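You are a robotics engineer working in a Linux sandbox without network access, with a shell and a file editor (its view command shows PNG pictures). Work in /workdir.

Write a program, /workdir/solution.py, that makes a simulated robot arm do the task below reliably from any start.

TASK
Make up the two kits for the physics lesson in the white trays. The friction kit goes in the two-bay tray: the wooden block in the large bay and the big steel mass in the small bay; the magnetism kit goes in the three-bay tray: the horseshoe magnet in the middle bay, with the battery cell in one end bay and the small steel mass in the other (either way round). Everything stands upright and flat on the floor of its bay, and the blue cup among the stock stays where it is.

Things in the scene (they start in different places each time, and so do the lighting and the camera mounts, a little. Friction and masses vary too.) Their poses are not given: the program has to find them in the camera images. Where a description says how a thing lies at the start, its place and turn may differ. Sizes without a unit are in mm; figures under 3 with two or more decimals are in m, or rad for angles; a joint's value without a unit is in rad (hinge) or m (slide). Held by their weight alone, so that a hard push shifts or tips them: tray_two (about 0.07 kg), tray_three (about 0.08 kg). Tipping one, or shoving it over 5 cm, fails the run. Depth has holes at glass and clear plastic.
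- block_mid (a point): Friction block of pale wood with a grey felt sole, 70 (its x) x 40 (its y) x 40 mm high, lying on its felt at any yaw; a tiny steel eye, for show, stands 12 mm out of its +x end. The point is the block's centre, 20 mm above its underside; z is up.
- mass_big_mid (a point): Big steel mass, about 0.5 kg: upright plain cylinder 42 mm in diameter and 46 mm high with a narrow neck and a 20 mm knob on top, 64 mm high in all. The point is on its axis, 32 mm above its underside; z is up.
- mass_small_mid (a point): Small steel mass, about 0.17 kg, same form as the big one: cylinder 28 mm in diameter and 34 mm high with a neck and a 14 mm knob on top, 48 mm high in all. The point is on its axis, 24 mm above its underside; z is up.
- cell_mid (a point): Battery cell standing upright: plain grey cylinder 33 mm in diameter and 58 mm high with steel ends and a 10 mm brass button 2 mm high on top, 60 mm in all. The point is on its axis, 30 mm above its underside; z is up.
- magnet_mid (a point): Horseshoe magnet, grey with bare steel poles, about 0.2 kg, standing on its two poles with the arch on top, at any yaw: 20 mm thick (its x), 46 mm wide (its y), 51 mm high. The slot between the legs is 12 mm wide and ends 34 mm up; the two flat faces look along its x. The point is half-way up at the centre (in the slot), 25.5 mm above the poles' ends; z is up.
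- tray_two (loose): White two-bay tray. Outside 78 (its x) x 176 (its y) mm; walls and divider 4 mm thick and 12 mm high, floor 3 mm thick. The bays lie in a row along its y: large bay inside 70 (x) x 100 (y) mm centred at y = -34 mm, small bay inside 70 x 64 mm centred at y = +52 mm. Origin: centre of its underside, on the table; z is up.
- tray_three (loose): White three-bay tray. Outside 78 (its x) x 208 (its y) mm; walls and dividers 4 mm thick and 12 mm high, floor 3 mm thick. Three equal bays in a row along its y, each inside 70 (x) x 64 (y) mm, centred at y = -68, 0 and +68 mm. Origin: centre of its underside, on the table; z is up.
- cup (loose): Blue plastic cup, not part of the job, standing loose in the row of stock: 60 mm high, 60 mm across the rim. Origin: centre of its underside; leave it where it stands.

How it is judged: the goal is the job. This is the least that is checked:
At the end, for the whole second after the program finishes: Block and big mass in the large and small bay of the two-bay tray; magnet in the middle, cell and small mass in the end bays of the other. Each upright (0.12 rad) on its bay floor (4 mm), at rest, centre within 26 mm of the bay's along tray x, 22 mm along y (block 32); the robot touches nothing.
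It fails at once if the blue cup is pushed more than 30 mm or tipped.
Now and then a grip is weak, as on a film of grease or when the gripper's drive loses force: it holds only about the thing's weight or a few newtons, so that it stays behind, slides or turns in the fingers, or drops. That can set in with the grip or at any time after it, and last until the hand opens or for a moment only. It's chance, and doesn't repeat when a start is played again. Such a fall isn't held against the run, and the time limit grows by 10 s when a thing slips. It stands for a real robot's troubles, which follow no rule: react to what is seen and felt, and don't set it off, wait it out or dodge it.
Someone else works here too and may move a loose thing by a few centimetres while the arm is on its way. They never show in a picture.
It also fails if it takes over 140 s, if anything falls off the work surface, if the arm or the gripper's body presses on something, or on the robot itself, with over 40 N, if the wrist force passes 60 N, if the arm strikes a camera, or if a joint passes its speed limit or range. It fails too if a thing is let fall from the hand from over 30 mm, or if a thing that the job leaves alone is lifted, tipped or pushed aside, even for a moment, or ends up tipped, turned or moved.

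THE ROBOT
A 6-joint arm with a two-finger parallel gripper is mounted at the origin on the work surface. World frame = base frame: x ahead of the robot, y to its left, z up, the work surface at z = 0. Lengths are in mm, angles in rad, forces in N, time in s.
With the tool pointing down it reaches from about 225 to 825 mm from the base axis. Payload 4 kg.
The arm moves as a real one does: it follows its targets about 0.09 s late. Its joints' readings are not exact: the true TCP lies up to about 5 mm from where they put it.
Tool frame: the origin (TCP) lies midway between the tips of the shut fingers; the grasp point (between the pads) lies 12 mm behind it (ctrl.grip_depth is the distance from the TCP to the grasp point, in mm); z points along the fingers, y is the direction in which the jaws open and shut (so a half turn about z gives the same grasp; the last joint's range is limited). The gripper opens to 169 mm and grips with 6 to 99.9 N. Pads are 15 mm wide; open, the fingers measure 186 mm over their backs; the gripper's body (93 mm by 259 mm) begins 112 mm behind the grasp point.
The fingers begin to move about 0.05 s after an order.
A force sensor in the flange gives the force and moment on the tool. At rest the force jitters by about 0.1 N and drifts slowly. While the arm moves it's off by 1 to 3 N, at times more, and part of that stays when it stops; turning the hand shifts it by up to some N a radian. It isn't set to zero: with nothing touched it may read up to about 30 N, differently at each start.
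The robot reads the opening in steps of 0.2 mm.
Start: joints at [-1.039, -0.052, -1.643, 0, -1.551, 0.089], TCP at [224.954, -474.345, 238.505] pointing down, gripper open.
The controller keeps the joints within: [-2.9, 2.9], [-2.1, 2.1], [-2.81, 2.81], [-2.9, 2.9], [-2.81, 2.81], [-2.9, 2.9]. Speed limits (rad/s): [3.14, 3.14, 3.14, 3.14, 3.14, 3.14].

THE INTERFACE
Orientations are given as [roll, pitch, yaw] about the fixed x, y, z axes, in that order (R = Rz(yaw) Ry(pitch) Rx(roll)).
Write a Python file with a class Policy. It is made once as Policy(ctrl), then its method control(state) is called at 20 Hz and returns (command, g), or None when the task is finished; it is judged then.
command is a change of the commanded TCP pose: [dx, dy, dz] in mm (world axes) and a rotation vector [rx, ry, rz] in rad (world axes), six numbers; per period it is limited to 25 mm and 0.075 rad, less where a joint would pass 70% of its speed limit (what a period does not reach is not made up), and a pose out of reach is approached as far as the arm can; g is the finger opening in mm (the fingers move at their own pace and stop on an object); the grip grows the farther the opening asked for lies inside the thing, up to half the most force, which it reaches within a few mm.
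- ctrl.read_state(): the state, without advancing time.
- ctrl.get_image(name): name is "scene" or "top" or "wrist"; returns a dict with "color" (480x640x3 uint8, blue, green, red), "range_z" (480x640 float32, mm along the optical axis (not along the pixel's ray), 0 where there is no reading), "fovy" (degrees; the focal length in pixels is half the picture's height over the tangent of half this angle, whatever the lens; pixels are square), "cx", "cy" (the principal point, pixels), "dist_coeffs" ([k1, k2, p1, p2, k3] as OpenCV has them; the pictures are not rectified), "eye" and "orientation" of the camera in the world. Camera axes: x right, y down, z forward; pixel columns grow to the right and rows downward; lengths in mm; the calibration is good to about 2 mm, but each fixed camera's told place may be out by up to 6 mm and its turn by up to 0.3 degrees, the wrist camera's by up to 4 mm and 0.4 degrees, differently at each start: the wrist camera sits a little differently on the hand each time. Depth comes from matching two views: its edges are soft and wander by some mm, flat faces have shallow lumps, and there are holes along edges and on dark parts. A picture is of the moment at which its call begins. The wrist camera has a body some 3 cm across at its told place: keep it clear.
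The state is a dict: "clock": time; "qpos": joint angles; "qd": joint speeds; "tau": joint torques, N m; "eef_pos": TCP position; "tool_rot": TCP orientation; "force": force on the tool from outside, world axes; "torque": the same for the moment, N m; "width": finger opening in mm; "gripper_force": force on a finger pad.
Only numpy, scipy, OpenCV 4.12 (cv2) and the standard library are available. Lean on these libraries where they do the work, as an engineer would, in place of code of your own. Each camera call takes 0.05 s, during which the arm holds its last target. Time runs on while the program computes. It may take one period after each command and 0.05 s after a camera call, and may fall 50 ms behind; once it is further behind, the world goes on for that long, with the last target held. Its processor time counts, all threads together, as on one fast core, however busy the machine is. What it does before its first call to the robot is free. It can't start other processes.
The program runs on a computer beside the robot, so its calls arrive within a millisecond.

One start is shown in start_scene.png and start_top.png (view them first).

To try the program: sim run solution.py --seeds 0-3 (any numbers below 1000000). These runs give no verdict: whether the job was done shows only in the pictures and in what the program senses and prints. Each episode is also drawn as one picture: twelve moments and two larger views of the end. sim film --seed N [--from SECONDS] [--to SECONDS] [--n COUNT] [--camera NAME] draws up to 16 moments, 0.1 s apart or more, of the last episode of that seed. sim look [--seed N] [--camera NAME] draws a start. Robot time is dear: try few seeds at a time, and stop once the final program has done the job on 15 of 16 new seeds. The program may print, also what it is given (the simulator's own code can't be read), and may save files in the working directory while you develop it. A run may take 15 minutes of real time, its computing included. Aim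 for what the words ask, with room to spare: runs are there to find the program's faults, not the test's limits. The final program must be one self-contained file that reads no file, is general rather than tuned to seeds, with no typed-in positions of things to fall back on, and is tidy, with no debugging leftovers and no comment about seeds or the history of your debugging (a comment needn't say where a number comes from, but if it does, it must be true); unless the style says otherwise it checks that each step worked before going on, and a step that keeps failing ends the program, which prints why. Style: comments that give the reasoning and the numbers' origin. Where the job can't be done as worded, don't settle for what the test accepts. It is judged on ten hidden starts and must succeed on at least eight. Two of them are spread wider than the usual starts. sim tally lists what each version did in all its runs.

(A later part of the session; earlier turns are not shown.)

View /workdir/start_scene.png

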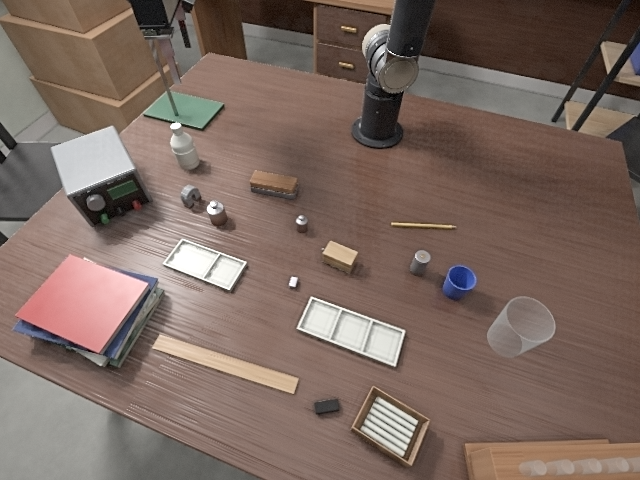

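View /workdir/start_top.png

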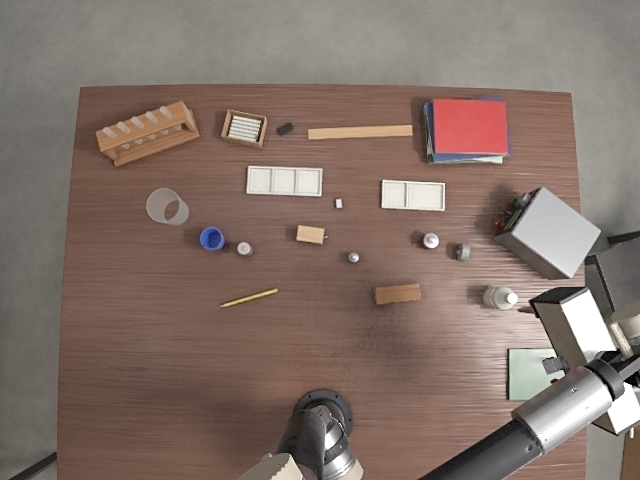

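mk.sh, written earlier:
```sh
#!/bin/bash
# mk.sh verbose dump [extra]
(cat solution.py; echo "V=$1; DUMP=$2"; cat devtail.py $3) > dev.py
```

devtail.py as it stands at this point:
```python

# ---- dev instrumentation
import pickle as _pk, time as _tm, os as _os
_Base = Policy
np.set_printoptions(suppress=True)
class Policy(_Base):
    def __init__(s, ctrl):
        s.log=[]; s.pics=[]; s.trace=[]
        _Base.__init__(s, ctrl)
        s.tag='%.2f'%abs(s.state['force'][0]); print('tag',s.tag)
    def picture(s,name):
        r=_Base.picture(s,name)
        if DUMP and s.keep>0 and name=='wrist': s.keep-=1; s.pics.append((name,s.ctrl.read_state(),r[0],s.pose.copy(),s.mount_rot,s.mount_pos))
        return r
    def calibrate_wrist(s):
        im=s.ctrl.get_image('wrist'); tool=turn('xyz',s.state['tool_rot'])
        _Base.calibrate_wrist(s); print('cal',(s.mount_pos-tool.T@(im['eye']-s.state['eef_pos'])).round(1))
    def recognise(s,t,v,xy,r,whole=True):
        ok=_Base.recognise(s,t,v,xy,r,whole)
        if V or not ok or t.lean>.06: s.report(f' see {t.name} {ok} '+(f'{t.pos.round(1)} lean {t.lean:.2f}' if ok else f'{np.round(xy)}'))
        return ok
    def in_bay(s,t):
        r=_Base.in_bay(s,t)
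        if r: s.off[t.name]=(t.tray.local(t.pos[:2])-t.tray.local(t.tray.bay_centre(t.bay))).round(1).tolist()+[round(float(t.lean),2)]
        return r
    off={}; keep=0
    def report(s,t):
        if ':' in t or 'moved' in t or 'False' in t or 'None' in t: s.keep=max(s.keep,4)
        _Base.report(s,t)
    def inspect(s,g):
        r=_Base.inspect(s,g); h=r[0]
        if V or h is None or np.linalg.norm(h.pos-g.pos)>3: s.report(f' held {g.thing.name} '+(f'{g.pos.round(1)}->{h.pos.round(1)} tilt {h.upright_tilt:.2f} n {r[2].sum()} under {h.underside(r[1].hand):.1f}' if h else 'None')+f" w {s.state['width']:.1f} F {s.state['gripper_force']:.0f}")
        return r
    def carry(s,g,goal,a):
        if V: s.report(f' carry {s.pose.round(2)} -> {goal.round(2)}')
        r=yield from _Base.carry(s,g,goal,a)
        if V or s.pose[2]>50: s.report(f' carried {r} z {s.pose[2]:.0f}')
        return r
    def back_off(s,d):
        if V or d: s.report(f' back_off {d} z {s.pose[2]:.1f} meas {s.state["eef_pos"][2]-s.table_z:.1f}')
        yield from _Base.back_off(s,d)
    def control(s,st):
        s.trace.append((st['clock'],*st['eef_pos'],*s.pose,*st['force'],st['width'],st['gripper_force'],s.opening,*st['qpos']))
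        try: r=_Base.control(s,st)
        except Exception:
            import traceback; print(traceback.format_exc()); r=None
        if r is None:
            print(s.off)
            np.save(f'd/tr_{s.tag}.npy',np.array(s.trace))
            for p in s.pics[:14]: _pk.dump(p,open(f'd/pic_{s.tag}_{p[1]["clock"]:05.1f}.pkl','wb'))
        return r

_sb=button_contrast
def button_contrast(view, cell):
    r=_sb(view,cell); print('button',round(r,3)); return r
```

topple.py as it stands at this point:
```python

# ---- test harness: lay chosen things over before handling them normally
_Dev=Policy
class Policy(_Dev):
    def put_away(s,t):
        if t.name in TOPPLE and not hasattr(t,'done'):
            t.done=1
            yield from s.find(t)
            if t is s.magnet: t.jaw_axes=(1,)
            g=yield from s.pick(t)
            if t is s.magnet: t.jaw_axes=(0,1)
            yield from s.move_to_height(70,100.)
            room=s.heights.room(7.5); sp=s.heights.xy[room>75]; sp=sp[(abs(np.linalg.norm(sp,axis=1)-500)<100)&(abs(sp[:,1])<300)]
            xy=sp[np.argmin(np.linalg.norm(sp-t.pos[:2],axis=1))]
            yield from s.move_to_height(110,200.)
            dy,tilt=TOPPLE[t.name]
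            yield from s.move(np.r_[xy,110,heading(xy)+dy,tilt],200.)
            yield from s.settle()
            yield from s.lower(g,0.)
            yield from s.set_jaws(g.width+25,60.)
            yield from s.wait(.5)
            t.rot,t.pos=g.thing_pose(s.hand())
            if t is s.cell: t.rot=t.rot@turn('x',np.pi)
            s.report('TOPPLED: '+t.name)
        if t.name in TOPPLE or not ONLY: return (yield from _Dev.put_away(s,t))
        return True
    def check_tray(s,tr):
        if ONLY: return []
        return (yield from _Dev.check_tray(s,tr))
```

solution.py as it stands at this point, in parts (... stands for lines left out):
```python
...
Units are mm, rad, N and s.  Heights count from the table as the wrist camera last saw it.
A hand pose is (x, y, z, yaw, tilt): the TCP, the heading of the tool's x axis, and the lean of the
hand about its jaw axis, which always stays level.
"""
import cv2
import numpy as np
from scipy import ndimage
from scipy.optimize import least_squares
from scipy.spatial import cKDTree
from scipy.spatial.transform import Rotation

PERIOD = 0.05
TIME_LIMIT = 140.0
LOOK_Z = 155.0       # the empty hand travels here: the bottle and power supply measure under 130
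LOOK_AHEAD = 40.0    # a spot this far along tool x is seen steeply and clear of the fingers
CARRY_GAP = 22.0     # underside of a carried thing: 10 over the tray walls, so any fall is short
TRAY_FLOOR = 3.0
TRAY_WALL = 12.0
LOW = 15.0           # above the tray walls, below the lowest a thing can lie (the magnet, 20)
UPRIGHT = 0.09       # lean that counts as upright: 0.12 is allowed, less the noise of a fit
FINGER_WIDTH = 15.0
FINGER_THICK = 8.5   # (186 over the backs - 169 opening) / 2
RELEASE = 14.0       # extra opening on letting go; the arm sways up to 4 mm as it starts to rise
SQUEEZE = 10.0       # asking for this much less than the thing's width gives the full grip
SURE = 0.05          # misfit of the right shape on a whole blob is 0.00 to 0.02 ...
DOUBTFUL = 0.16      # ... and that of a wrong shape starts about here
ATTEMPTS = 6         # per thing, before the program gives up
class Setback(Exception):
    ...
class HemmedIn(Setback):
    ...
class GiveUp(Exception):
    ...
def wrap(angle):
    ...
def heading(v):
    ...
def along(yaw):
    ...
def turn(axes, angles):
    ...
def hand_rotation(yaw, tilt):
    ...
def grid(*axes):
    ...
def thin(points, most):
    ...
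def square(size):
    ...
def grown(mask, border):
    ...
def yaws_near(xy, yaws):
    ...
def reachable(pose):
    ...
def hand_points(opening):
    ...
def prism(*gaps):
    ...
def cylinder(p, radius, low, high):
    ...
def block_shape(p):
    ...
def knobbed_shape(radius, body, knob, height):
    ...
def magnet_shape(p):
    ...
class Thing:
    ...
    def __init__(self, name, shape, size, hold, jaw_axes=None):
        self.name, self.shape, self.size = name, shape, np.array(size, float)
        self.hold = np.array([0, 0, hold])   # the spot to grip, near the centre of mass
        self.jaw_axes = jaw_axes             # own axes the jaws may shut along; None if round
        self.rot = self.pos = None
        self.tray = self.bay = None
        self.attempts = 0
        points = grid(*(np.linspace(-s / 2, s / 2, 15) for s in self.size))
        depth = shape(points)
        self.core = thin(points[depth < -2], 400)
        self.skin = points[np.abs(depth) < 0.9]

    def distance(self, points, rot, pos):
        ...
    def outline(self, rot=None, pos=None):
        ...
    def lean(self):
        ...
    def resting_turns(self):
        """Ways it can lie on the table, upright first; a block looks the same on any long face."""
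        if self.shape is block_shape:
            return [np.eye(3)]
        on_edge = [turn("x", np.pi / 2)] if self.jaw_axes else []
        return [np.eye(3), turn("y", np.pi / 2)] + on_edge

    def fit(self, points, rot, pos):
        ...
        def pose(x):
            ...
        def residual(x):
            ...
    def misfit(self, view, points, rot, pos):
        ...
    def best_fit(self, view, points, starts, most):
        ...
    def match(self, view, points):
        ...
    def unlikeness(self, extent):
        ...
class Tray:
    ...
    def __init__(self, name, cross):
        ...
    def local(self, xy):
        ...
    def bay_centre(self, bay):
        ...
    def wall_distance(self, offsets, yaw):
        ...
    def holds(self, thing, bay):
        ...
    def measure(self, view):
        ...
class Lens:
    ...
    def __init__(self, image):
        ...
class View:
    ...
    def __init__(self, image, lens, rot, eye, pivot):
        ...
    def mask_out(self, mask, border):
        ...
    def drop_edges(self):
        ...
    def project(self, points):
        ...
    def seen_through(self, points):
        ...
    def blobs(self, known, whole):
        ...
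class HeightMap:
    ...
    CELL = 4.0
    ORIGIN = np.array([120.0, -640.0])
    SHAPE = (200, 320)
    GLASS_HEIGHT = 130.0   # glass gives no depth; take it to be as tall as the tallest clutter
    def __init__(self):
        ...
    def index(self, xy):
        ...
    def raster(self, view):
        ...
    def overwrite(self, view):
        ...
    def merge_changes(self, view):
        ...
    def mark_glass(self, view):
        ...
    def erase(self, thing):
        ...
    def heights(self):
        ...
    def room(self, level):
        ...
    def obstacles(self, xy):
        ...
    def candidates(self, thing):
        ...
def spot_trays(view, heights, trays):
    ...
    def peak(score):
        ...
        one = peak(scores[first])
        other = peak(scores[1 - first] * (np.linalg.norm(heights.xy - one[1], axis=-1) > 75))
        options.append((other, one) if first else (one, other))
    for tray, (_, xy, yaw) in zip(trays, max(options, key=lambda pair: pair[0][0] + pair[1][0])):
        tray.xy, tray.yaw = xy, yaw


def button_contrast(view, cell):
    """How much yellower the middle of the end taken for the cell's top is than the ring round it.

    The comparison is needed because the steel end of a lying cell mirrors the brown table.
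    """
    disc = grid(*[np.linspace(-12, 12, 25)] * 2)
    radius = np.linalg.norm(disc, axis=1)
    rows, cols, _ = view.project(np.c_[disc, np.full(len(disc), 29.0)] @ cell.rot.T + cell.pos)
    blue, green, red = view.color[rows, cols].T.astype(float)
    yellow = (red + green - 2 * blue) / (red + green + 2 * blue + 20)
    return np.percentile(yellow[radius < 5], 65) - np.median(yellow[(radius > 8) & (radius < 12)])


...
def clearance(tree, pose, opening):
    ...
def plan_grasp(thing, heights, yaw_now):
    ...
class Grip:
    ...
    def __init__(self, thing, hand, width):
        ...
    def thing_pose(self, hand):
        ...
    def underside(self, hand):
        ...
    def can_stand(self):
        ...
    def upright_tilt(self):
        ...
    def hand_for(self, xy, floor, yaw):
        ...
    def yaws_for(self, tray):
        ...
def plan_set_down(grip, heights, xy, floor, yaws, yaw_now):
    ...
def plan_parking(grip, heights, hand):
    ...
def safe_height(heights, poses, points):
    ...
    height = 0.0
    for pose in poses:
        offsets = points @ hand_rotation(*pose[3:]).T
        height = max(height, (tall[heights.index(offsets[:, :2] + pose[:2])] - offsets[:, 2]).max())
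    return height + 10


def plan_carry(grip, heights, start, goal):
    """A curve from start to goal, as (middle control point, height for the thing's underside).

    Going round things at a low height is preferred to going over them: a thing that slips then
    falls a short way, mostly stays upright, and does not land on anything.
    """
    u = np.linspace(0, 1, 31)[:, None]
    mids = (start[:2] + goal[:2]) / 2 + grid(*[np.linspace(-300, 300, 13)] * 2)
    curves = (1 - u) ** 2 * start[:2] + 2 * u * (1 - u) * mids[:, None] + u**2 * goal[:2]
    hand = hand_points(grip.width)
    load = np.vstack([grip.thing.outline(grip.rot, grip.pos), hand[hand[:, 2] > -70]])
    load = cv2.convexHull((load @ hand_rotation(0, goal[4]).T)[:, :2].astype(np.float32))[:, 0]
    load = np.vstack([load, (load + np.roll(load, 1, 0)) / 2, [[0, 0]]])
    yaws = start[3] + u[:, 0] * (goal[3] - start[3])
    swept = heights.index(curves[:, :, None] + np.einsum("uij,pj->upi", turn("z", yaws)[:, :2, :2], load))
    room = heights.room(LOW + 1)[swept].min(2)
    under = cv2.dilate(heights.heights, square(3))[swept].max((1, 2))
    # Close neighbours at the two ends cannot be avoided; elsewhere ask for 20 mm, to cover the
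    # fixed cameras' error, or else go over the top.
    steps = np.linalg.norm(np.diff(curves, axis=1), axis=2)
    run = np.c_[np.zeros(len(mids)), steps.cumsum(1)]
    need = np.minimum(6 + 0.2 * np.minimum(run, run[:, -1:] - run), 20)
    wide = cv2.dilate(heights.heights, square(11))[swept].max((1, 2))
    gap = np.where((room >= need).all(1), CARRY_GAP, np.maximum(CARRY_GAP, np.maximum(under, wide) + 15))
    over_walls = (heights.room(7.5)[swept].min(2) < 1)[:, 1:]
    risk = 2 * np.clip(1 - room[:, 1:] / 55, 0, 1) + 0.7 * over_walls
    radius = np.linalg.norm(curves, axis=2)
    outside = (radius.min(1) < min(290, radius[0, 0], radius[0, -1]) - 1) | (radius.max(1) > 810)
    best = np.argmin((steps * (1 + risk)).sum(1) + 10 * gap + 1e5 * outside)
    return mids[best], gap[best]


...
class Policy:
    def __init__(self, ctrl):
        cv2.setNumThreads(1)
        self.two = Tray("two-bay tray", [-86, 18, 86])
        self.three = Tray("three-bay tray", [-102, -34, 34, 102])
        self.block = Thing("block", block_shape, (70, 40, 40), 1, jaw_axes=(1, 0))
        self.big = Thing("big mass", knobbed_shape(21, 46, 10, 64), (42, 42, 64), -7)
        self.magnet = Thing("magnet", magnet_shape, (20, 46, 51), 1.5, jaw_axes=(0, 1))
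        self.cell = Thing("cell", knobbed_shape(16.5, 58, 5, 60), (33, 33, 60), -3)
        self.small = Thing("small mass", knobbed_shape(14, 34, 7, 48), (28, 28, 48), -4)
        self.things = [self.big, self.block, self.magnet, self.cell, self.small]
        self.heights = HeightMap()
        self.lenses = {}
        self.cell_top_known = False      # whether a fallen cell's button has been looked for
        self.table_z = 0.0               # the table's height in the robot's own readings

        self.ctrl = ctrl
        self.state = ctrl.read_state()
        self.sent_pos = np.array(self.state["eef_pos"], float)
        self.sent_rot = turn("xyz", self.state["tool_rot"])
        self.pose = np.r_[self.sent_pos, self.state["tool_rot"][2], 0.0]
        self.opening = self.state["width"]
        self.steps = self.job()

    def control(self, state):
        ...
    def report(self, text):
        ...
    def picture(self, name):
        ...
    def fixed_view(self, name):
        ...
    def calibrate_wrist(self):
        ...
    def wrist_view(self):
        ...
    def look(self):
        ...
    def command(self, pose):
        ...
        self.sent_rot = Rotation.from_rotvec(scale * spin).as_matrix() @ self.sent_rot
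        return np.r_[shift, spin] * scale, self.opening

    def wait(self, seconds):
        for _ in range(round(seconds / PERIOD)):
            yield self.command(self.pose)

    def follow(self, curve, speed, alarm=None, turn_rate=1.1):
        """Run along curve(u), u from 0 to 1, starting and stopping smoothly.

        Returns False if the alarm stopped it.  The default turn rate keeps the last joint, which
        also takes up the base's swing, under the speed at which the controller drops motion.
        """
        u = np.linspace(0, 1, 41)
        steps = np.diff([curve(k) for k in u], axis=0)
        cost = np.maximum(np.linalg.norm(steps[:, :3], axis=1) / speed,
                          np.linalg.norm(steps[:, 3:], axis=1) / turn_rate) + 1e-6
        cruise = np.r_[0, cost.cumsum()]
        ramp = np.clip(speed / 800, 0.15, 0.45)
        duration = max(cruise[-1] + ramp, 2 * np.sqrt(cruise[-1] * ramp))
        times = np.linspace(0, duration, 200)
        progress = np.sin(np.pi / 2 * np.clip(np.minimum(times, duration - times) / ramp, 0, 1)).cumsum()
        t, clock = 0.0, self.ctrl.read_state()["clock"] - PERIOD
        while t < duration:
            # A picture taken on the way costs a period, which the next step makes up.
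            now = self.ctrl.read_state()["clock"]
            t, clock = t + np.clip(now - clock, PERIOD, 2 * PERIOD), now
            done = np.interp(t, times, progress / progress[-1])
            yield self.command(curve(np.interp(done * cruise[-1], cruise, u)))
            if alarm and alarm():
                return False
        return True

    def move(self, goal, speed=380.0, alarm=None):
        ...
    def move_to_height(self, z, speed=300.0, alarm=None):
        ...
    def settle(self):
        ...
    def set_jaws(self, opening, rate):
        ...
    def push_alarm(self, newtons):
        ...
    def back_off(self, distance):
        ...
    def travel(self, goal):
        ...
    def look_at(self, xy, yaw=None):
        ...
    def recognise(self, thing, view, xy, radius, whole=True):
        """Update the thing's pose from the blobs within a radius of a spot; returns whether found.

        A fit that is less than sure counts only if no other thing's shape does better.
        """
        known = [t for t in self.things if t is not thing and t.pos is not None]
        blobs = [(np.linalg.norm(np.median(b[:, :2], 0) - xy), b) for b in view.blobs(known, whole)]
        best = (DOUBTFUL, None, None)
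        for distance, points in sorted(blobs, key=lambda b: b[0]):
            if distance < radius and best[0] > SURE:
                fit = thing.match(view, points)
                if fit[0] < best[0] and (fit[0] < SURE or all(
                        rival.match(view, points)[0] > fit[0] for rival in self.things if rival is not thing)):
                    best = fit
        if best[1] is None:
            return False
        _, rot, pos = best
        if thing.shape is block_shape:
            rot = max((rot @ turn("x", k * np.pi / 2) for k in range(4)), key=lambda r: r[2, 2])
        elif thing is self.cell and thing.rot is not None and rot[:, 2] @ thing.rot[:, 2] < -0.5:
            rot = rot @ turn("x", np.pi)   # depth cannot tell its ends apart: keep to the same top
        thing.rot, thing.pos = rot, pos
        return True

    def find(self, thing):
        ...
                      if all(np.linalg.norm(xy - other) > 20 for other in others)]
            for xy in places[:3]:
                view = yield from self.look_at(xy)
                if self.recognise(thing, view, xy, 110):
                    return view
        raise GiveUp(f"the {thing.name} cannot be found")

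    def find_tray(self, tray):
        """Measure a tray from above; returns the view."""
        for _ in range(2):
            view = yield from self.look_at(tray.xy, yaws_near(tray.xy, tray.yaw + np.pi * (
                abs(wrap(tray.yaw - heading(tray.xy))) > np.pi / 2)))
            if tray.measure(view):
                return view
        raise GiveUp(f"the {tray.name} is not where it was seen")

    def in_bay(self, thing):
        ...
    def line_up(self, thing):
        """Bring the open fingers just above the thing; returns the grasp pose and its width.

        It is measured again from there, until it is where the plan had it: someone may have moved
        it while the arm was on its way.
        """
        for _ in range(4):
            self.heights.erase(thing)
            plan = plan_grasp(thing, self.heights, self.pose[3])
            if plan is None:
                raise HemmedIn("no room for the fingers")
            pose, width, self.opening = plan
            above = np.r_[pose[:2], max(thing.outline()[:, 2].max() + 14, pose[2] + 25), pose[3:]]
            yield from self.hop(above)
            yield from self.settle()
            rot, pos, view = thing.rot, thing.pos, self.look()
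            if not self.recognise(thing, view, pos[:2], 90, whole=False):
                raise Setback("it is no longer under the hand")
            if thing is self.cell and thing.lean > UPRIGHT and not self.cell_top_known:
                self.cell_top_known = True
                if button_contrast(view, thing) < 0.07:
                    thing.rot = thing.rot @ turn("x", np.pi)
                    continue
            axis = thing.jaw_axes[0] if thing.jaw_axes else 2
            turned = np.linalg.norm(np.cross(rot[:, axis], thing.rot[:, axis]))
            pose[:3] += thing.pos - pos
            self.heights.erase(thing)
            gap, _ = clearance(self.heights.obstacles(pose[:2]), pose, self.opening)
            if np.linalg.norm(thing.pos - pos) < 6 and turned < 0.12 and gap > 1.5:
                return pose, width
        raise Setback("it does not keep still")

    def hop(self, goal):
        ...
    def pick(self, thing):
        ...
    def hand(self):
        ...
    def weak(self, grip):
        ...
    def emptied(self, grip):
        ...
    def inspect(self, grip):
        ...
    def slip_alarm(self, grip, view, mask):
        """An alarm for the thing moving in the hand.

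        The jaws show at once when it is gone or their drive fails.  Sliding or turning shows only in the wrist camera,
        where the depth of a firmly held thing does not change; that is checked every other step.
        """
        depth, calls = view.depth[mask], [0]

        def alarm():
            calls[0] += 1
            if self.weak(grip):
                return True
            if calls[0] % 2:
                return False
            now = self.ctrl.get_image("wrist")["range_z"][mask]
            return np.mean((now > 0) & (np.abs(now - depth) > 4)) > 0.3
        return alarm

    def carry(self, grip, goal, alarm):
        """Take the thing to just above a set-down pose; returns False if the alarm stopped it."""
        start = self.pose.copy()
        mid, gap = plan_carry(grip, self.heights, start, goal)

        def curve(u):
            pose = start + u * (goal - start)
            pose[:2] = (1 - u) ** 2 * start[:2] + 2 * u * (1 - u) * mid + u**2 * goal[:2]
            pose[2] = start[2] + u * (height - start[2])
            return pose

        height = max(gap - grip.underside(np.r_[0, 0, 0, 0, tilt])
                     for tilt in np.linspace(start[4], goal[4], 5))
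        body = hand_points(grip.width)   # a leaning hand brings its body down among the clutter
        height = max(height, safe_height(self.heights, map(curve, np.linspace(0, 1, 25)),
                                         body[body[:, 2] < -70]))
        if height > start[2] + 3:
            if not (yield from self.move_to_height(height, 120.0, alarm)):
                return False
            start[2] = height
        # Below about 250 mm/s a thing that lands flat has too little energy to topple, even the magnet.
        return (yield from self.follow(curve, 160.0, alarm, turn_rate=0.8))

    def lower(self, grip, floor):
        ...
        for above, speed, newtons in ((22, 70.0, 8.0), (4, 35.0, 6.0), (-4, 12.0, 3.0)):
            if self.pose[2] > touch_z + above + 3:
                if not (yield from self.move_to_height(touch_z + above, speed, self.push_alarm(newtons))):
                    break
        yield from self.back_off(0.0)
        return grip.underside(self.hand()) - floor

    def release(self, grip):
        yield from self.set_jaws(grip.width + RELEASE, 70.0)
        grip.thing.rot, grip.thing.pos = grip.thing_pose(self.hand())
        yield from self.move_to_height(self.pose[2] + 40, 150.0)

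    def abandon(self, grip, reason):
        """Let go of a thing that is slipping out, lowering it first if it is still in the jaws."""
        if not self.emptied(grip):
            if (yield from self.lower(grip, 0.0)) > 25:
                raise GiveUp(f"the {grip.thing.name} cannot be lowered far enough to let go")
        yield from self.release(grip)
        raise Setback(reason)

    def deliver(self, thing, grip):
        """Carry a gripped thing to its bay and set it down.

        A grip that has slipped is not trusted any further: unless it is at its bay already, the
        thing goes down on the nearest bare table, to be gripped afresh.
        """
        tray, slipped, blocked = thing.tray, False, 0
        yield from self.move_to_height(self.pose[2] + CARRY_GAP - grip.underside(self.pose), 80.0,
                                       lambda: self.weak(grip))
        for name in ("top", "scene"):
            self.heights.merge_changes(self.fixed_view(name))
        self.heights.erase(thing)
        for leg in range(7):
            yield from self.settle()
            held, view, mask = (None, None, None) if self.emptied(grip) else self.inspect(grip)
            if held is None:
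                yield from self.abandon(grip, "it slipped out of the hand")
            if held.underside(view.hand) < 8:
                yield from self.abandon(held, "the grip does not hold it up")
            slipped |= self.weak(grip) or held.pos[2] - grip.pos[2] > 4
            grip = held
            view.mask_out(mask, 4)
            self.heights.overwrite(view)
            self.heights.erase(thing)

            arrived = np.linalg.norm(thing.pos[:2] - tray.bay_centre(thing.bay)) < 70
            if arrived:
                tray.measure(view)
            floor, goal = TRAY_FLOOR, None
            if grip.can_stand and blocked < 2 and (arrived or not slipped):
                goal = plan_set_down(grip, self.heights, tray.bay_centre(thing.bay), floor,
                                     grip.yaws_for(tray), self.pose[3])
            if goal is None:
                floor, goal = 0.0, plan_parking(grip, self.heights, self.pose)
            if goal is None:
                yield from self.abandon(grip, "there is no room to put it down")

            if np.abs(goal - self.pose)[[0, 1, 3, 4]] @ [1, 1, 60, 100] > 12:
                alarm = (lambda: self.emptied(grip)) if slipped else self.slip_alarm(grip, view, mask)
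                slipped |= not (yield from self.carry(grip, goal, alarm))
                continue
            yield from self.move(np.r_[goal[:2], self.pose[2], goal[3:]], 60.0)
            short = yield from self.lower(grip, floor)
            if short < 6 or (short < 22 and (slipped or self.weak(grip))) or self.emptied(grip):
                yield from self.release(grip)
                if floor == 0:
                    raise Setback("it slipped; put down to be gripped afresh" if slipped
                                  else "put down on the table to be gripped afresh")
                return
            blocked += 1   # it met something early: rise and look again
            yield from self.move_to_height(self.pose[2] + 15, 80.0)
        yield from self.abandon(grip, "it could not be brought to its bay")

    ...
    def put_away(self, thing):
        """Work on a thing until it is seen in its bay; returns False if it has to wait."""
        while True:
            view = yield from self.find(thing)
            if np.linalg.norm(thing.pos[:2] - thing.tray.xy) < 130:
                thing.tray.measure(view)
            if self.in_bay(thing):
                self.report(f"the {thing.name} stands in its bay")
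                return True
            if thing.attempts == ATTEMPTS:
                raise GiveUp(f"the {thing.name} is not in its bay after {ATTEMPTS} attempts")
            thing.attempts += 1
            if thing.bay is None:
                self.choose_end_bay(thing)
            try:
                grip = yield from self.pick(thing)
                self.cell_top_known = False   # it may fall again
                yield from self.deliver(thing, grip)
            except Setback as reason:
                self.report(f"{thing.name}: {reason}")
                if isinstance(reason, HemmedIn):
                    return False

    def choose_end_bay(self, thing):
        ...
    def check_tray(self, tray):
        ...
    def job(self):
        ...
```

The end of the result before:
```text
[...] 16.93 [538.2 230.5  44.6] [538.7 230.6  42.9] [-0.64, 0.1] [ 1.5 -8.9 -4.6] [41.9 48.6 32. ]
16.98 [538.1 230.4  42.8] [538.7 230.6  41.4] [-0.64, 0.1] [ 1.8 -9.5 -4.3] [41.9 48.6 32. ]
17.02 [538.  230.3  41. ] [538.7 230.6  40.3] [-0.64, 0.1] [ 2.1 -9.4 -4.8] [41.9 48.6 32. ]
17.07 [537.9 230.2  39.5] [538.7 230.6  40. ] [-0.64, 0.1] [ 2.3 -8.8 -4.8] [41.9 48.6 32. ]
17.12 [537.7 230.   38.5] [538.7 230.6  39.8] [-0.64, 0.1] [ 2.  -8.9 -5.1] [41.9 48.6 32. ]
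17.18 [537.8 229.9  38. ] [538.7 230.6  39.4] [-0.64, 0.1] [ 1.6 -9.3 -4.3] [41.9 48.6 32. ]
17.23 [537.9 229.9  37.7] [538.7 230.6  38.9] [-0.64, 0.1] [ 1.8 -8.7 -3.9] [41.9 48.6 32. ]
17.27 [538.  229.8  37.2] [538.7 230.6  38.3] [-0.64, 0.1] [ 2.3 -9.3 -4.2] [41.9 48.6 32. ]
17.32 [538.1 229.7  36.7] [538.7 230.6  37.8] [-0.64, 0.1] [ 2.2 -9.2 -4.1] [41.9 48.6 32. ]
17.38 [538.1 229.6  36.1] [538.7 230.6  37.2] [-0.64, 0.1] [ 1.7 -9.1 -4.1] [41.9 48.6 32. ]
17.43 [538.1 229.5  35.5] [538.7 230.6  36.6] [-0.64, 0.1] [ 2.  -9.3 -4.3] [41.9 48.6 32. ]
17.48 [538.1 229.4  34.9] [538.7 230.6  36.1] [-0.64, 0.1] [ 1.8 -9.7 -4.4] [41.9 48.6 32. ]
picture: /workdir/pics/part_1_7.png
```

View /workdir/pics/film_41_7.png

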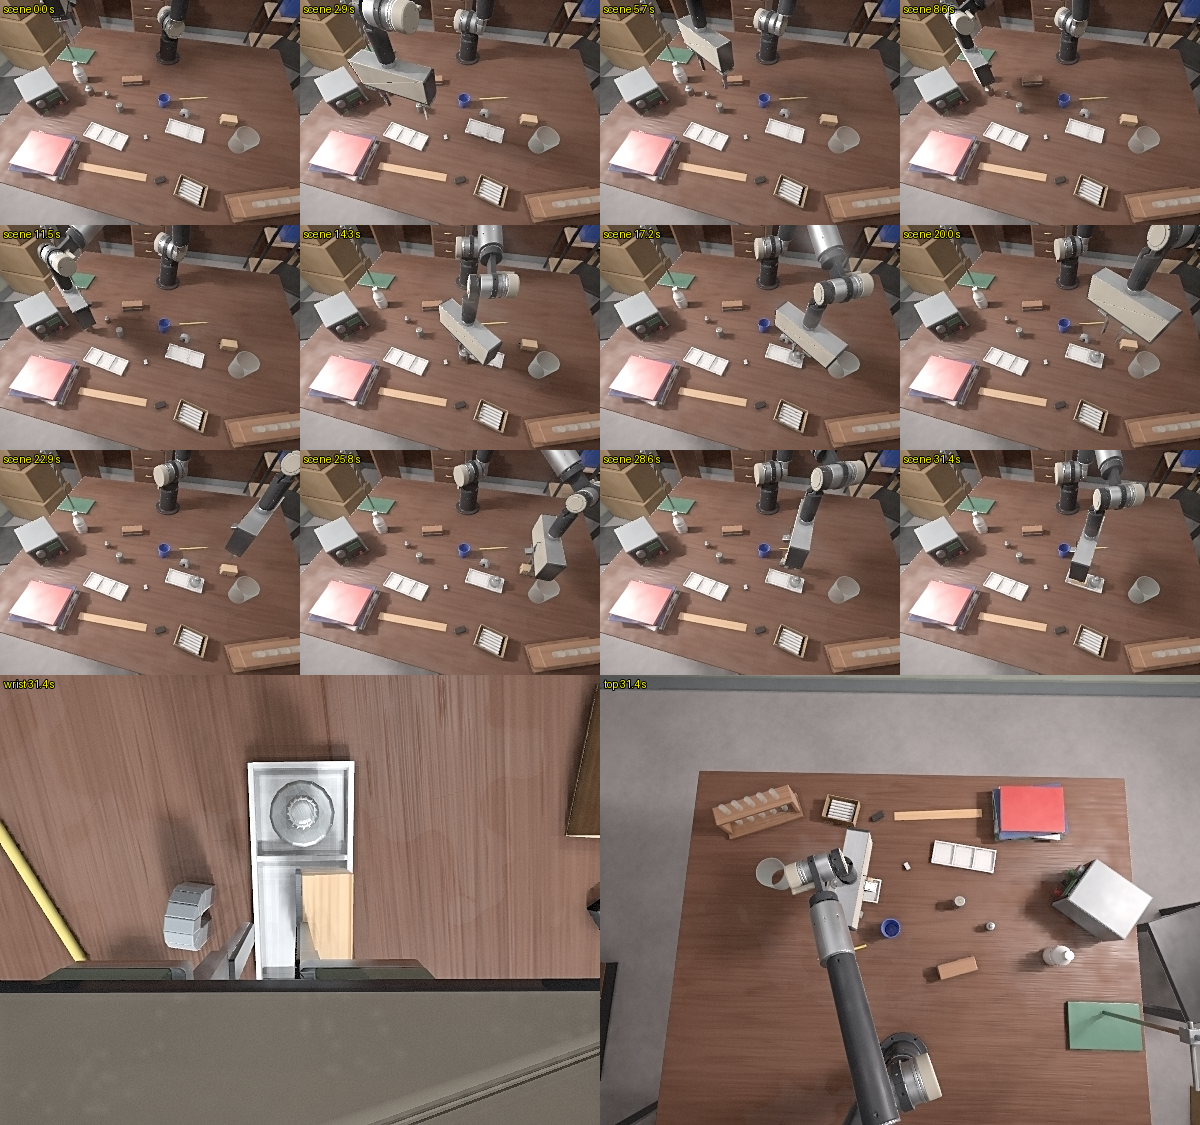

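```bash
cd /workdir; python3 - <<'E'
s=open('solution.py').read()
def rep(a,b):
    global s
    assert s.count(a)==1,(s.count(a),a); s=s.replace(a,b)
def between(a,b,new):
    global s
    i=s.index(a); j=s.index(b,i); s=s[:i]+new+s[j:]
# smooth follow
between("        t, clock = 0.0,","            yield self.command(curve(np.interp",'''        for t in np.arange(PERIOD, duration + PERIOD, PERIOD):
            done = np.interp(t, times, progress / progress[-1])
''')
rep("that is checked every other step.","that is checked every third step.")
rep("if calls[0] % 2:","if calls[0] % 3:")
# carry profile
between('def plan_carry','    u = np.linspace(0, 1, 31)','''def plan_carry(grip, heights, start, goal):
    """A curve from start to goal: its middle control point, and heights along it for the underside.

    Going round things at a low height is preferred to going over them: a thing that slips then
    falls a short way, mostly stays upright, and does not land on anything.
    """
''')
rep("    under = cv2.dilate(heights.heights, square(3))[swept].max((1, 2))\n","")
between("    wide = cv2.dilate(","    over_walls",'''    tops = cv2.dilate(heights.heights, square(11))[swept].max(2)
    gap = np.where(room >= need, CARRY_GAP, np.maximum(CARRY_GAP, tops + 15))
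    # Be up 20 mm before an obstacle, climbing and sinking at 45 degrees.
    apart = np.abs(run[:, :, None] - run[:, None, :])
    gap = (gap[:, None, :] - np.maximum(apart - 20, 0)).max(2)
''')
rep("+ 0.7 * over_walls\n","+ 0.7 * over_walls + (gap[:, 1:] - CARRY_GAP) / 15\n")
rep("+ 10 * gap + 1e5","+ 4 * gap.max(1) + 1e5")
between("        mid, gap = plan_carry","    def release(self",'''        mid, gaps = plan_carry(grip, self.heights, start, goal)
        along_way = np.linspace(0, 1, len(gaps))
        poses = start + along_way[:, None] * (goal - start)
        poses[:, :2] += (2 * along_way * (1 - along_way))[:, None] * (mid - (start[:2] + goal[:2]) / 2)
        poses[:, 2] += gaps - [grip.underside(pose) for pose in poses]
        body = hand_points(grip.width)   # a leaning hand brings its body down among the clutter
        poses[:, 2] = np.maximum(poses[:, 2], safe_height(self.heights, poses, body[body[:, 2] < -70]))
        if poses[0, 2] > start[2] + 3 and not (yield from self.move_to_height(poses[0, 2], 120.0, alarm)):
            return False
        poses[:, 2] += (self.pose[2] - poses[0, 2]) * np.maximum(1 - 3 * along_way, 0)
        # Below about 250 mm/s a thing that lands flat has too little energy to topple, even the magnet.
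        return (yield from self.follow(PchipInterpolator(along_way, poses), 195.0, alarm))

    def lower(self, grip, floor, top_speed=70.0):
        """Lower the thing until it touches or is gone; returns how far above the floor it stopped."""
        touch_z = self.pose[2] - grip.underside(self.hand()) + floor
        # Slower as it gets nearer.  In a weak grip the thing slides up the pads with no push to be
        # felt, so the last stage ends 4 mm after it should have touched.
        for above, speed, newtons in ((22, top_speed, 8.0), (4, 35.0, 6.0), (-4, 12.0, 3.0)):
            pushed = self.push_alarm(newtons)
            if self.pose[2] > touch_z + above + 3 and not (yield from self.move_to_height(
                    touch_z + above, speed, lambda: pushed() or self.emptied(grip))):
                break
        yield from self.back_off(0.0)
        return grip.underside(self.hand()) - floor

''')
rep("from scipy.optimize","from scipy.interpolate import PchipInterpolator\nfrom scipy.optimize")
rep("def follow(self, curve, speed, alarm=None, turn_rate=1.1):","def follow(self, curve, speed, alarm=None):")
rep('''Returns False if the alarm stopped it.  The default turn rate keeps the last joint, which
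        also takes up the base's swing, under the speed at which the controller drops motion.
        """
''','''Returns False if the alarm stopped it.  The turn rate keeps the last joint, which also
        takes up the base's swing, under the 2.2 rad/s at which the controller drops motion.
        """
        turn_rate = 1.0
''')
rep('''            if (yield from self.lower(grip, 0.0)) > 25:
                raise GiveUp(f"the {grip.thing.name} cannot be lowered far enough to let go")
''','''            yield from self.lower(grip, 0.0, top_speed=35.0)
''')
rep("lowering it first if it is still in the jaws.","once it rests on something or is gone.")
# felt / button
rep('''        if self.shape is block_shape:
            return [np.eye(3)]
        on_edge = [turn("x", np.pi / 2)] if self.jaw_axes else []''','''        on_edge = [turn("x", np.pi / 2)] if self.shape is magnet_shape else []''')
rep("        self.attempts = 0\n","        self.attempts = 0\n        self.top_known = True                # False after a fall, for shapes that do not show it\n")
rep("        self.cell_top_known = False      # whether a fallen cell's button has been looked for\n","")
rep('''thing.lean > UPRIGHT and not self.cell_top_known:
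                self.cell_top_known = True''','''thing.lean > UPRIGHT and not thing.top_known:
                thing.top_known = True''')
rep("                self.cell_top_known = False   # it may fall again\n                yield from self.deliver(thing, grip)\n",
"                thing.top_known = False   # unless it is set down under control\n                yield from self.deliver(thing, grip)\n")
rep('''                yield from self.release(grip)
                if floor == 0:''','''                thing.top_known = short < 6 and grip.can_stand and not self.emptied(grip)
                yield from self.release(grip)
                if floor == 0:''')
between("        if thing.shape is block_shape:\n            rot = max(","        elif thing is self.cell",'''        if thing is self.block:   # depth cannot tell its long faces apart: keep to the same top
            top = [0, 0, 1] if thing.rot is None else thing.rot[:, 2]
            rot = max((rot @ turn("x", k * np.pi / 2) for k in range(4)), key=lambda r: r[:, 2] @ top)
''')
rep("   # depth cannot tell its ends apart: keep to the same top","   # nor the cell's ends")
rep('''    def find_tray(self''','''    def find_felt(self, view):
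        """After a fall, look at the block's three long faces that are not on the table."""
        block = self.block
        faces = [block.rot @ turn("x", k * np.pi / 2) for k in range(4)]
        faces.sort(key=lambda rot: rot[2, 2])   # each turn has one face as its underside; topmost first
        for index, rot in enumerate(faces[:3]):
            if index:   # a side shows from 110 mm off
                spot = block.pos[:2] - 110 * along(heading(rot[:, 2]))
                view = yield from self.look_at(spot, self.pose[3] if abs(
                    np.cos(self.pose[3] - heading(rot[:, 2]))) < 0.8 else yaws_near(spot, self.pose[3] + np.sign(
                        heading(spot) - self.pose[3]) * np.pi / 2))
            if shows_felt(view, rot, block.pos):
                break
        else:
            rot = faces[3]
        block.rot, block.top_known = rot, True

    def find_tray(self''')
rep('''def button_contrast''','''def shows_felt(view, rot, pos):
    """Whether the block's underside, in this pose, looks grey.  Glare on wood is paler than felt."""
    points = grid(np.linspace(-26, 26, 20), np.linspace(-12, 12, 9), [-20]) @ rot.T + pos
    rows, cols, depth = view.project(points)
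    seen = np.abs(view.depth[rows, cols] - depth) < 8
    if seen.sum() < 30:
        return False
    colour = np.median(view.color[rows[seen], cols[seen]], 0)
    return yellowness(colour) < 0.06 and colour.max() < 220


def yellowness(colour):
    blue, green, red = np.asarray(colour, float).T
    return (red + green - 2 * blue) / (red + green + 2 * blue + 20)


def button_contrast''')
rep('''    blue, green, red = view.color[rows, cols].T.astype(float)
    yellow = (red + green - 2 * blue) / (red + green + 2 * blue + 20)
''','''    yellow = yellowness(view.color[rows, cols])
''')
rep('''            if self.in_bay(thing):
                self.report''','''            if thing is self.block and not thing.top_known and abs(thing.rot[2, 0]) < 0.6:
                yield from self.find_felt(view)
            if self.in_bay(thing):
                self.report''')
between('''            if index:   # a side shows''','''            if shows_felt(view, rot''','''            if index:   # a side face shows from 110 mm to the side, with the block's length along tool x
                yaw = min(yaws_near(block.pos, heading(rot[:, 0]) + np.array([0, np.pi])),
                          key=lambda y: abs(y - self.pose[3]) + abs(y - heading(block.pos)))
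                view = yield from self.look_at(block.pos[:2] - 110 * along(heading(rot[:, 2])), yaw)
''')
open('solution.py','w').write(s)
s=open('devtail.py').read()
s+='''
_sf=shows_felt
def shows_felt(view, rot, pos):
    points = grid(np.linspace(-26, 26, 20), np.linspace(-12, 12, 9), [-20]) @ rot.T + pos
    rows, cols, depth = view.project(points)
    seen = np.abs(view.depth[rows, cols] - depth) < 8
    c=np.median(view.color[rows[seen], cols[seen]], 0) if seen.any() else np.zeros(3)
    r=_sf(view,rot,pos); print('felt',seen.sum(),c,round(yellowness(c),3),r); return r
_pc=plan_carry
def plan_carry(*a):
    r=_pc(*a)
    if r[1].max()>24: print('   high carry',r[1][::3].round())
    return r
'''
s=s.replace("if V or s.pose[2]>50:","if V or not r:")
open('devtail.py','w').write(s)
s=open('topple.py').read()
s=s.replace("            if t is s.magnet: t.jaw_axes=(1,)\n","            if t is s.magnet: t.jaw_axes=(1,)\n            if t is s.block: t.jaw_axes=(0,)\n").replace("            yield from s.move_to_height(70","            if t is s.block: t.jaw_axes=(1,0)\n            yield from s.move_to_height(70")
s=s.replace("            s.report('TOPPLED","            t.top_known=False\n            if t is s.block: t.rot=t.rot@turn('x',-np.sign(t.rot[2,1])*np.pi/2)\n            s.report('TOPPLED")
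open('topple.py','w').write(s)
E
./mk.sh 1 1 topple.py; echo "ONLY=1;TOPPLE={'block':(1.2,0.95)}" >> dev.py; cp dev.py dev_t.py
./mk.sh 0 1 drop.py; echo "DROP={'cell':45,'magnet':150,'small mass':50,'block':70,'big mass':50}" >> dev.py; cp dev.py dev_d.py
sim run dev_t.py --seeds 9-10;  sim run dev_d.py --seeds 7,11
```

```text
seed 9: ran (49.14 s, 0.29 s of it while the program computed)
  peaks (forces smoothed over 0.04 s; joint_speed as a share of its limit): {'wrist_N': 14.41, 'joint_speed': 0.42}; upsets: ['block was moved 22 mm at 3.7 s']
  printed:
    tag 5.66
    cal [-0.4 -2.8 -0. ]
    [  5.7 s]  see block False [395. -57.]
    [  7.2 s]  see block True [441.1 239.8  20.1] lean 0.00
    [  8.2 s]  see block True [442.  236.8  20.1] lean 0.00
    [ 14.9 s]  back_off 0.0 z 46.5 meas 51.5
    [ 16.4 s] TOPPLED: block
    [ 18.9 s]  see block True [445.4 255.7  20.1] lean 0.00
    felt 180 [177. 211. 250.] 0.128 False
    felt 180 [ 69.  86. 113.] 0.171 False
    felt 175 [147. 145. 145.] -0.007 True
    [ 25.1 s]  see block True [447.4 256.2  20.1] lean 1.57
    [ 27.9 s]  held block [ 0.2  0.7 -6.9]->[ 0.5  0.8 -7.3] tilt -0.99 n 10799 under 22.1 w 69.7 F 50
    [ 27.9 s]  carry [447.67 253.34  36.32   1.65   0.58] -> [446.89 263.51  16.12   1.65  -0.99]
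    [ 30.4 s]  carried True z 38
    [ 30.6 s]  held block [ 0.5  0.8 -7.3]->[ 0.3  0.7 -7.3] tilt -1.00 n 10814 under 22.7 w 69.7 F 50
    [ 32.0 s]  back_off 0.0 z 14.8 meas 16.6
    [ 33.4 s] block: put down on the table to be gripped afresh
    [ 35.8 s]  see block True [449.3 256.1  20.1] lean 0.00
    [ 38.0 s]  see block True [449.5 255.5  20.1] lean 0.00
    [ 40.9 s]  held block [ 0.8 -1.2 -5.9]->[ 0.  -1.2 -5.9] tilt 0.00 n 6947 under 21.9 w 39.7 F 50
    [ 40.9 s]  carry [449.49 255.47  36.14   0.06   0.  ] -> [568.68 162.76  17.12   1.53   0.  ]
    [ 43.3 s]  carried True z 36
    [ 43.5 s]  held block [ 0.  -1.2 -5.9]->[ 1.6 -1.  -5.9] tilt 0.00 n 7025 under 22.8 w 39.7 F 50
    [ 44.9 s]  back_off 0.0 z 15.9 meas 17.4
    [ 47.8 s]  see block True [564.3 162.1  23.1] lean 0.01
    [ 47.8 s] the block stands in its bay
    [ 47.8 s] both kits are made up
    {'block': [-1.6, -1.1, 0.01]}
seed 10: ran (48.0 s, 0.3 s of it while the program computed)
  peaks (forces smoothed over 0.04 s; joint_speed as a share of its limit): {'wrist_N': 6.72, 'joint_speed': 0.44}
  printed:
    tag 3.82
    cal [ 1.8  1.5 -0. ]
    [  5.4 s]  see block True [484.2 -27.1  20.1] lean 0.00
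    [  7.2 s]  see block True [483.7 -27.9  20.1] lean 0.00
    [ 15.7 s]  back_off 0.0 z 26.6 meas 28.1
    [ 17.2 s] TOPPLED: block
    [ 19.7 s]  see block True [510.   46.9  20. ] lean 0.01
    felt 180 [139.  174.5 209. ] 0.155 False
    felt 180 [154. 145. 145.] -0.029 True
    [ 24.4 s]  see block True [510.5  43.2  20.1] lean 1.57
    [ 27.2 s]  held block [ 0.4  0.3 -7.2]->[ 0.3  0.3 -7.2] tilt -0.78 n 10333 under 21.9 w 69.7 F 50
    [ 27.2 s]  carry [509.22  39.44  37.37   1.24   0.79] -> [512.53  48.99  14.74   1.24  -0.78]
    [ 29.7 s]  carried True z 37
    [ 29.9 s]  held block [ 0.3  0.3 -7.2]->[ 0.2  0.3 -7.2] tilt -0.80 n 10314 under 24.6 w 69.7 F 50
    [ 31.4 s]  back_off 0.0 z 13.5 meas 15.2
    [ 32.7 s] block: put down on the table to be gripped afresh
    [ 34.9 s]  see block True [509.7  42.   20.1] lean 0.00
    [ 37.1 s]  see block True [510.6  39.9  20.1] lean 0.00
    [ 40.0 s]  held block [ 0.3 -1.4 -5.8]->[ 0.7 -1.8 -5.9] tilt 0.00 n 6836 under 22.0 w 39.7 F 50
    [ 40.0 s]  carry [510.63  39.88  36.24  -0.31   0.  ] -> [619.59  47.49  17.12  -1.72   0.  ]
    [ 42.2 s]  carried True z 36
    [ 42.4 s]  held block [ 0.7 -1.8 -5.9]->[ 0.7 -1.6 -5.8] tilt 0.00 n 6815 under 23.0 w 39.7 F 50
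    [ 43.9 s]  back_off 0.0 z 16.3 meas 17.6
    [ 46.6 s]  see block True [621.   42.8  23.1] lean 0.01
    [ 46.6 s] the block stands in its bay
    [ 46.6 s] both kits are made up
    {'block': [-1.1, -2.7, 0.01]}
seed 9 drawn, picture: /workdir/pics/film_43_9.png
seed 10 drawn, picture: /workdir/pics/film_43_10.png
2 run
seed 7: ran (71.99 s, 0.79 s of it while the program computed)
  peaks (forces smoothed over 0.04 s; joint_speed as a share of its limit): {'wrist_N': 8.08, 'joint_speed': 0.32}
  printed:
    tag 3.09
    cal [ 0.4 -0.2 -0. ]
    [ 15.6 s] DROP: big mass
    [ 15.7 s]  carried False z 40
    [ 15.9 s]  held big mass [ -0.5  -0.7 -13.9]->[1.6 0.5 1.5] tilt 0.16 n 3986 under 3.5 w 44.1 F 1
    [ 17.4 s] big mass: the grip does not hold it up
    [ 18.9 s]  see big mass True [546.9 213.7  39.5] lean 0.31
    [ 21.7 s]  see big mass True [546.1 214.6  39.4] lean 0.30
    [ 30.9 s] the big mass stands in its bay
       high carry [22. 22. 22. 52. 67. 67. 67. 68. 68. 67. 49.]
    [ 38.5 s] DROP: block
    [ 38.6 s]  carried False z 82
    [ 38.8 s]  held block None w 42.6 F 0
    [ 40.2 s] block: it slipped out of the hand
    [ 41.5 s]  see block True [509.2 148.1  28.2] lean 0.32
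    felt 180 [181.5 218.  248.5] 0.122 False
    felt 180 [111.5 138.  162. ] 0.142 False
    felt 65 [169. 186. 200.] 0.065 False
    [ 45.0 s]  see block True [509.4 148.3  28.3] lean 0.32
    [ 47.7 s] block: the jaws shut to 46 mm, not 40
    [ 49.3 s]  see block True [509.2 148.9  28.2] lean 0.32
    [ 50.3 s]  see block True [509.3 148.8  28.3] lean 0.32
    [ 53.0 s] block: the jaws shut to 46 mm, not 40
    [ 54.6 s]  see block True [508.7 148.7  28.2] lean 0.32
    [ 55.6 s]  see block True [509.  149.3  28.3] lean 0.32
    [ 58.3 s] block: the jaws shut to 46 mm, not 40
    [ 60.0 s]  see block True [508.5 148.3  28.2] lean 0.32
    [ 61.0 s]  see block True [508.7 149.5  28.4] lean 0.33
    [ 63.6 s] block: the jaws shut to 46 mm, not 40
    [ 65.2 s]  see block True [508.3 149.8  28.2] lean 0.33
    [ 66.3 s]  see block True [508.2 150.   28.5] lean 0.33
    [ 68.9 s] block: the jaws shut to 46 mm, not 40
    [ 70.6 s]  see block True [508.  149.1  28.3] lean 0.34
    [ 70.6 s] giving up: the block is not in its bay after 6 attempts
    {'big mass': [-0.2, -1.9, 0.01]}
seed 11: ran (114.07 s, 1.07 s of it while the program computed)
  peaks (forces smoothed over 0.04 s; joint_speed as a share of its limit): {'wrist_N': 9.43, 'joint_speed': 0.46}
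  printed:
    tag 8.59
    cal [ 2.8 -2.7 -0. ]
    [ 13.3 s] DROP: big mass
    [ 13.4 s]  carried False z 40
    [ 13.6 s]  held big mass [ -1.  -1. -14.]->[-2.5  0.5  1.2] tilt 0.14 n 3880 under 3.6 w 42.3 F 49
    [ 15.2 s] big mass: the grip does not hold it up
    [ 16.6 s]  see big mass True [501.3  69.6  39.2] lean 0.28
    [ 19.5 s]  see big mass True [501.4  71.1  39. ] lean 0.27
    [ 29.5 s] the big mass stands in its bay
    [ 37.4 s] block: the grip does not hold it up
    felt 180 [161. 194. 228.] 0.131 False
    felt 164 [132. 160. 194.] 0.141 False
    felt 78 [53. 67. 86.] 0.168 False
    [ 47.6 s] DROP: block
    [ 47.7 s]  carried False z 36
    [ 47.9 s]  held block [-0.9 -1.6 -5.9]->[ 3.1 -1.   4.1] tilt 0.00 n 7412 under 12.0 w 42.6 F 0
    [ 53.0 s] the block stands in its bay
    [ 62.2 s] DROP: magnet
    [ 62.3 s]  carried False z 43
    [ 62.5 s]  held magnet [ 0.8 -0.2 -5.4]->[ 2.4 -0.5 18.1] tilt 0.00 n 1949 under -0.5 w 22.3 F 0
    [ 64.1 s] magnet: the grip does not hold it up
    [ 75.3 s] the magnet stands in its bay
    [ 81.2 s] DROP: cell
    [ 81.3 s]  carried False z 42
    [ 81.5 s]  held cell [ 0.4 -0.8 -9.8]->[18.6 -1.4 13.4] tilt 0.45 n 3709 under 1.9 w 35.1 F 0
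    [ 82.9 s] cell: the grip does not hold it up
    [ 84.3 s]  see cell True [ 611.3 -197.    19.4] lean 1.57
    [ 86.0 s]  see cell True [ 611.2 -196.9   19.4] lean 1.56
    button 0.308
       high carry [77. 77. 77. 77. 77. 77. 77. 77. 77. 77. 77.]
    [ 98.5 s] the cell stands in its bay
    [109.4 s] DROP: small mass
    [109.5 s]  carried False z 36
    [109.7 s]  held small mass [  1.1  -0.5 -10.9]->[ 0.9 -1.3  9.2] tilt 0.00 n 1110 under 2.7 w 30.0 F 0
    [111.2 s] small mass: the grip does not hold it up
    [112.7 s] the small mass stands in its bay
    [112.7 s] both kits are made up
    {'big mass': [-0.0, -1.4, 0.01], 'block': [-0.9, -0.9, 0.0], 'magnet': [-0.1, -1.5, 0.0], 'cell': [1.9, -11.4, 0.01], 'small mass': [6.7, -1.0, 0.03]}
seed 7 drawn, picture: /workdir/pics/film_45_7.png
seed 11 drawn, picture: /workdir/pics/film_45_11.png
2 run
```

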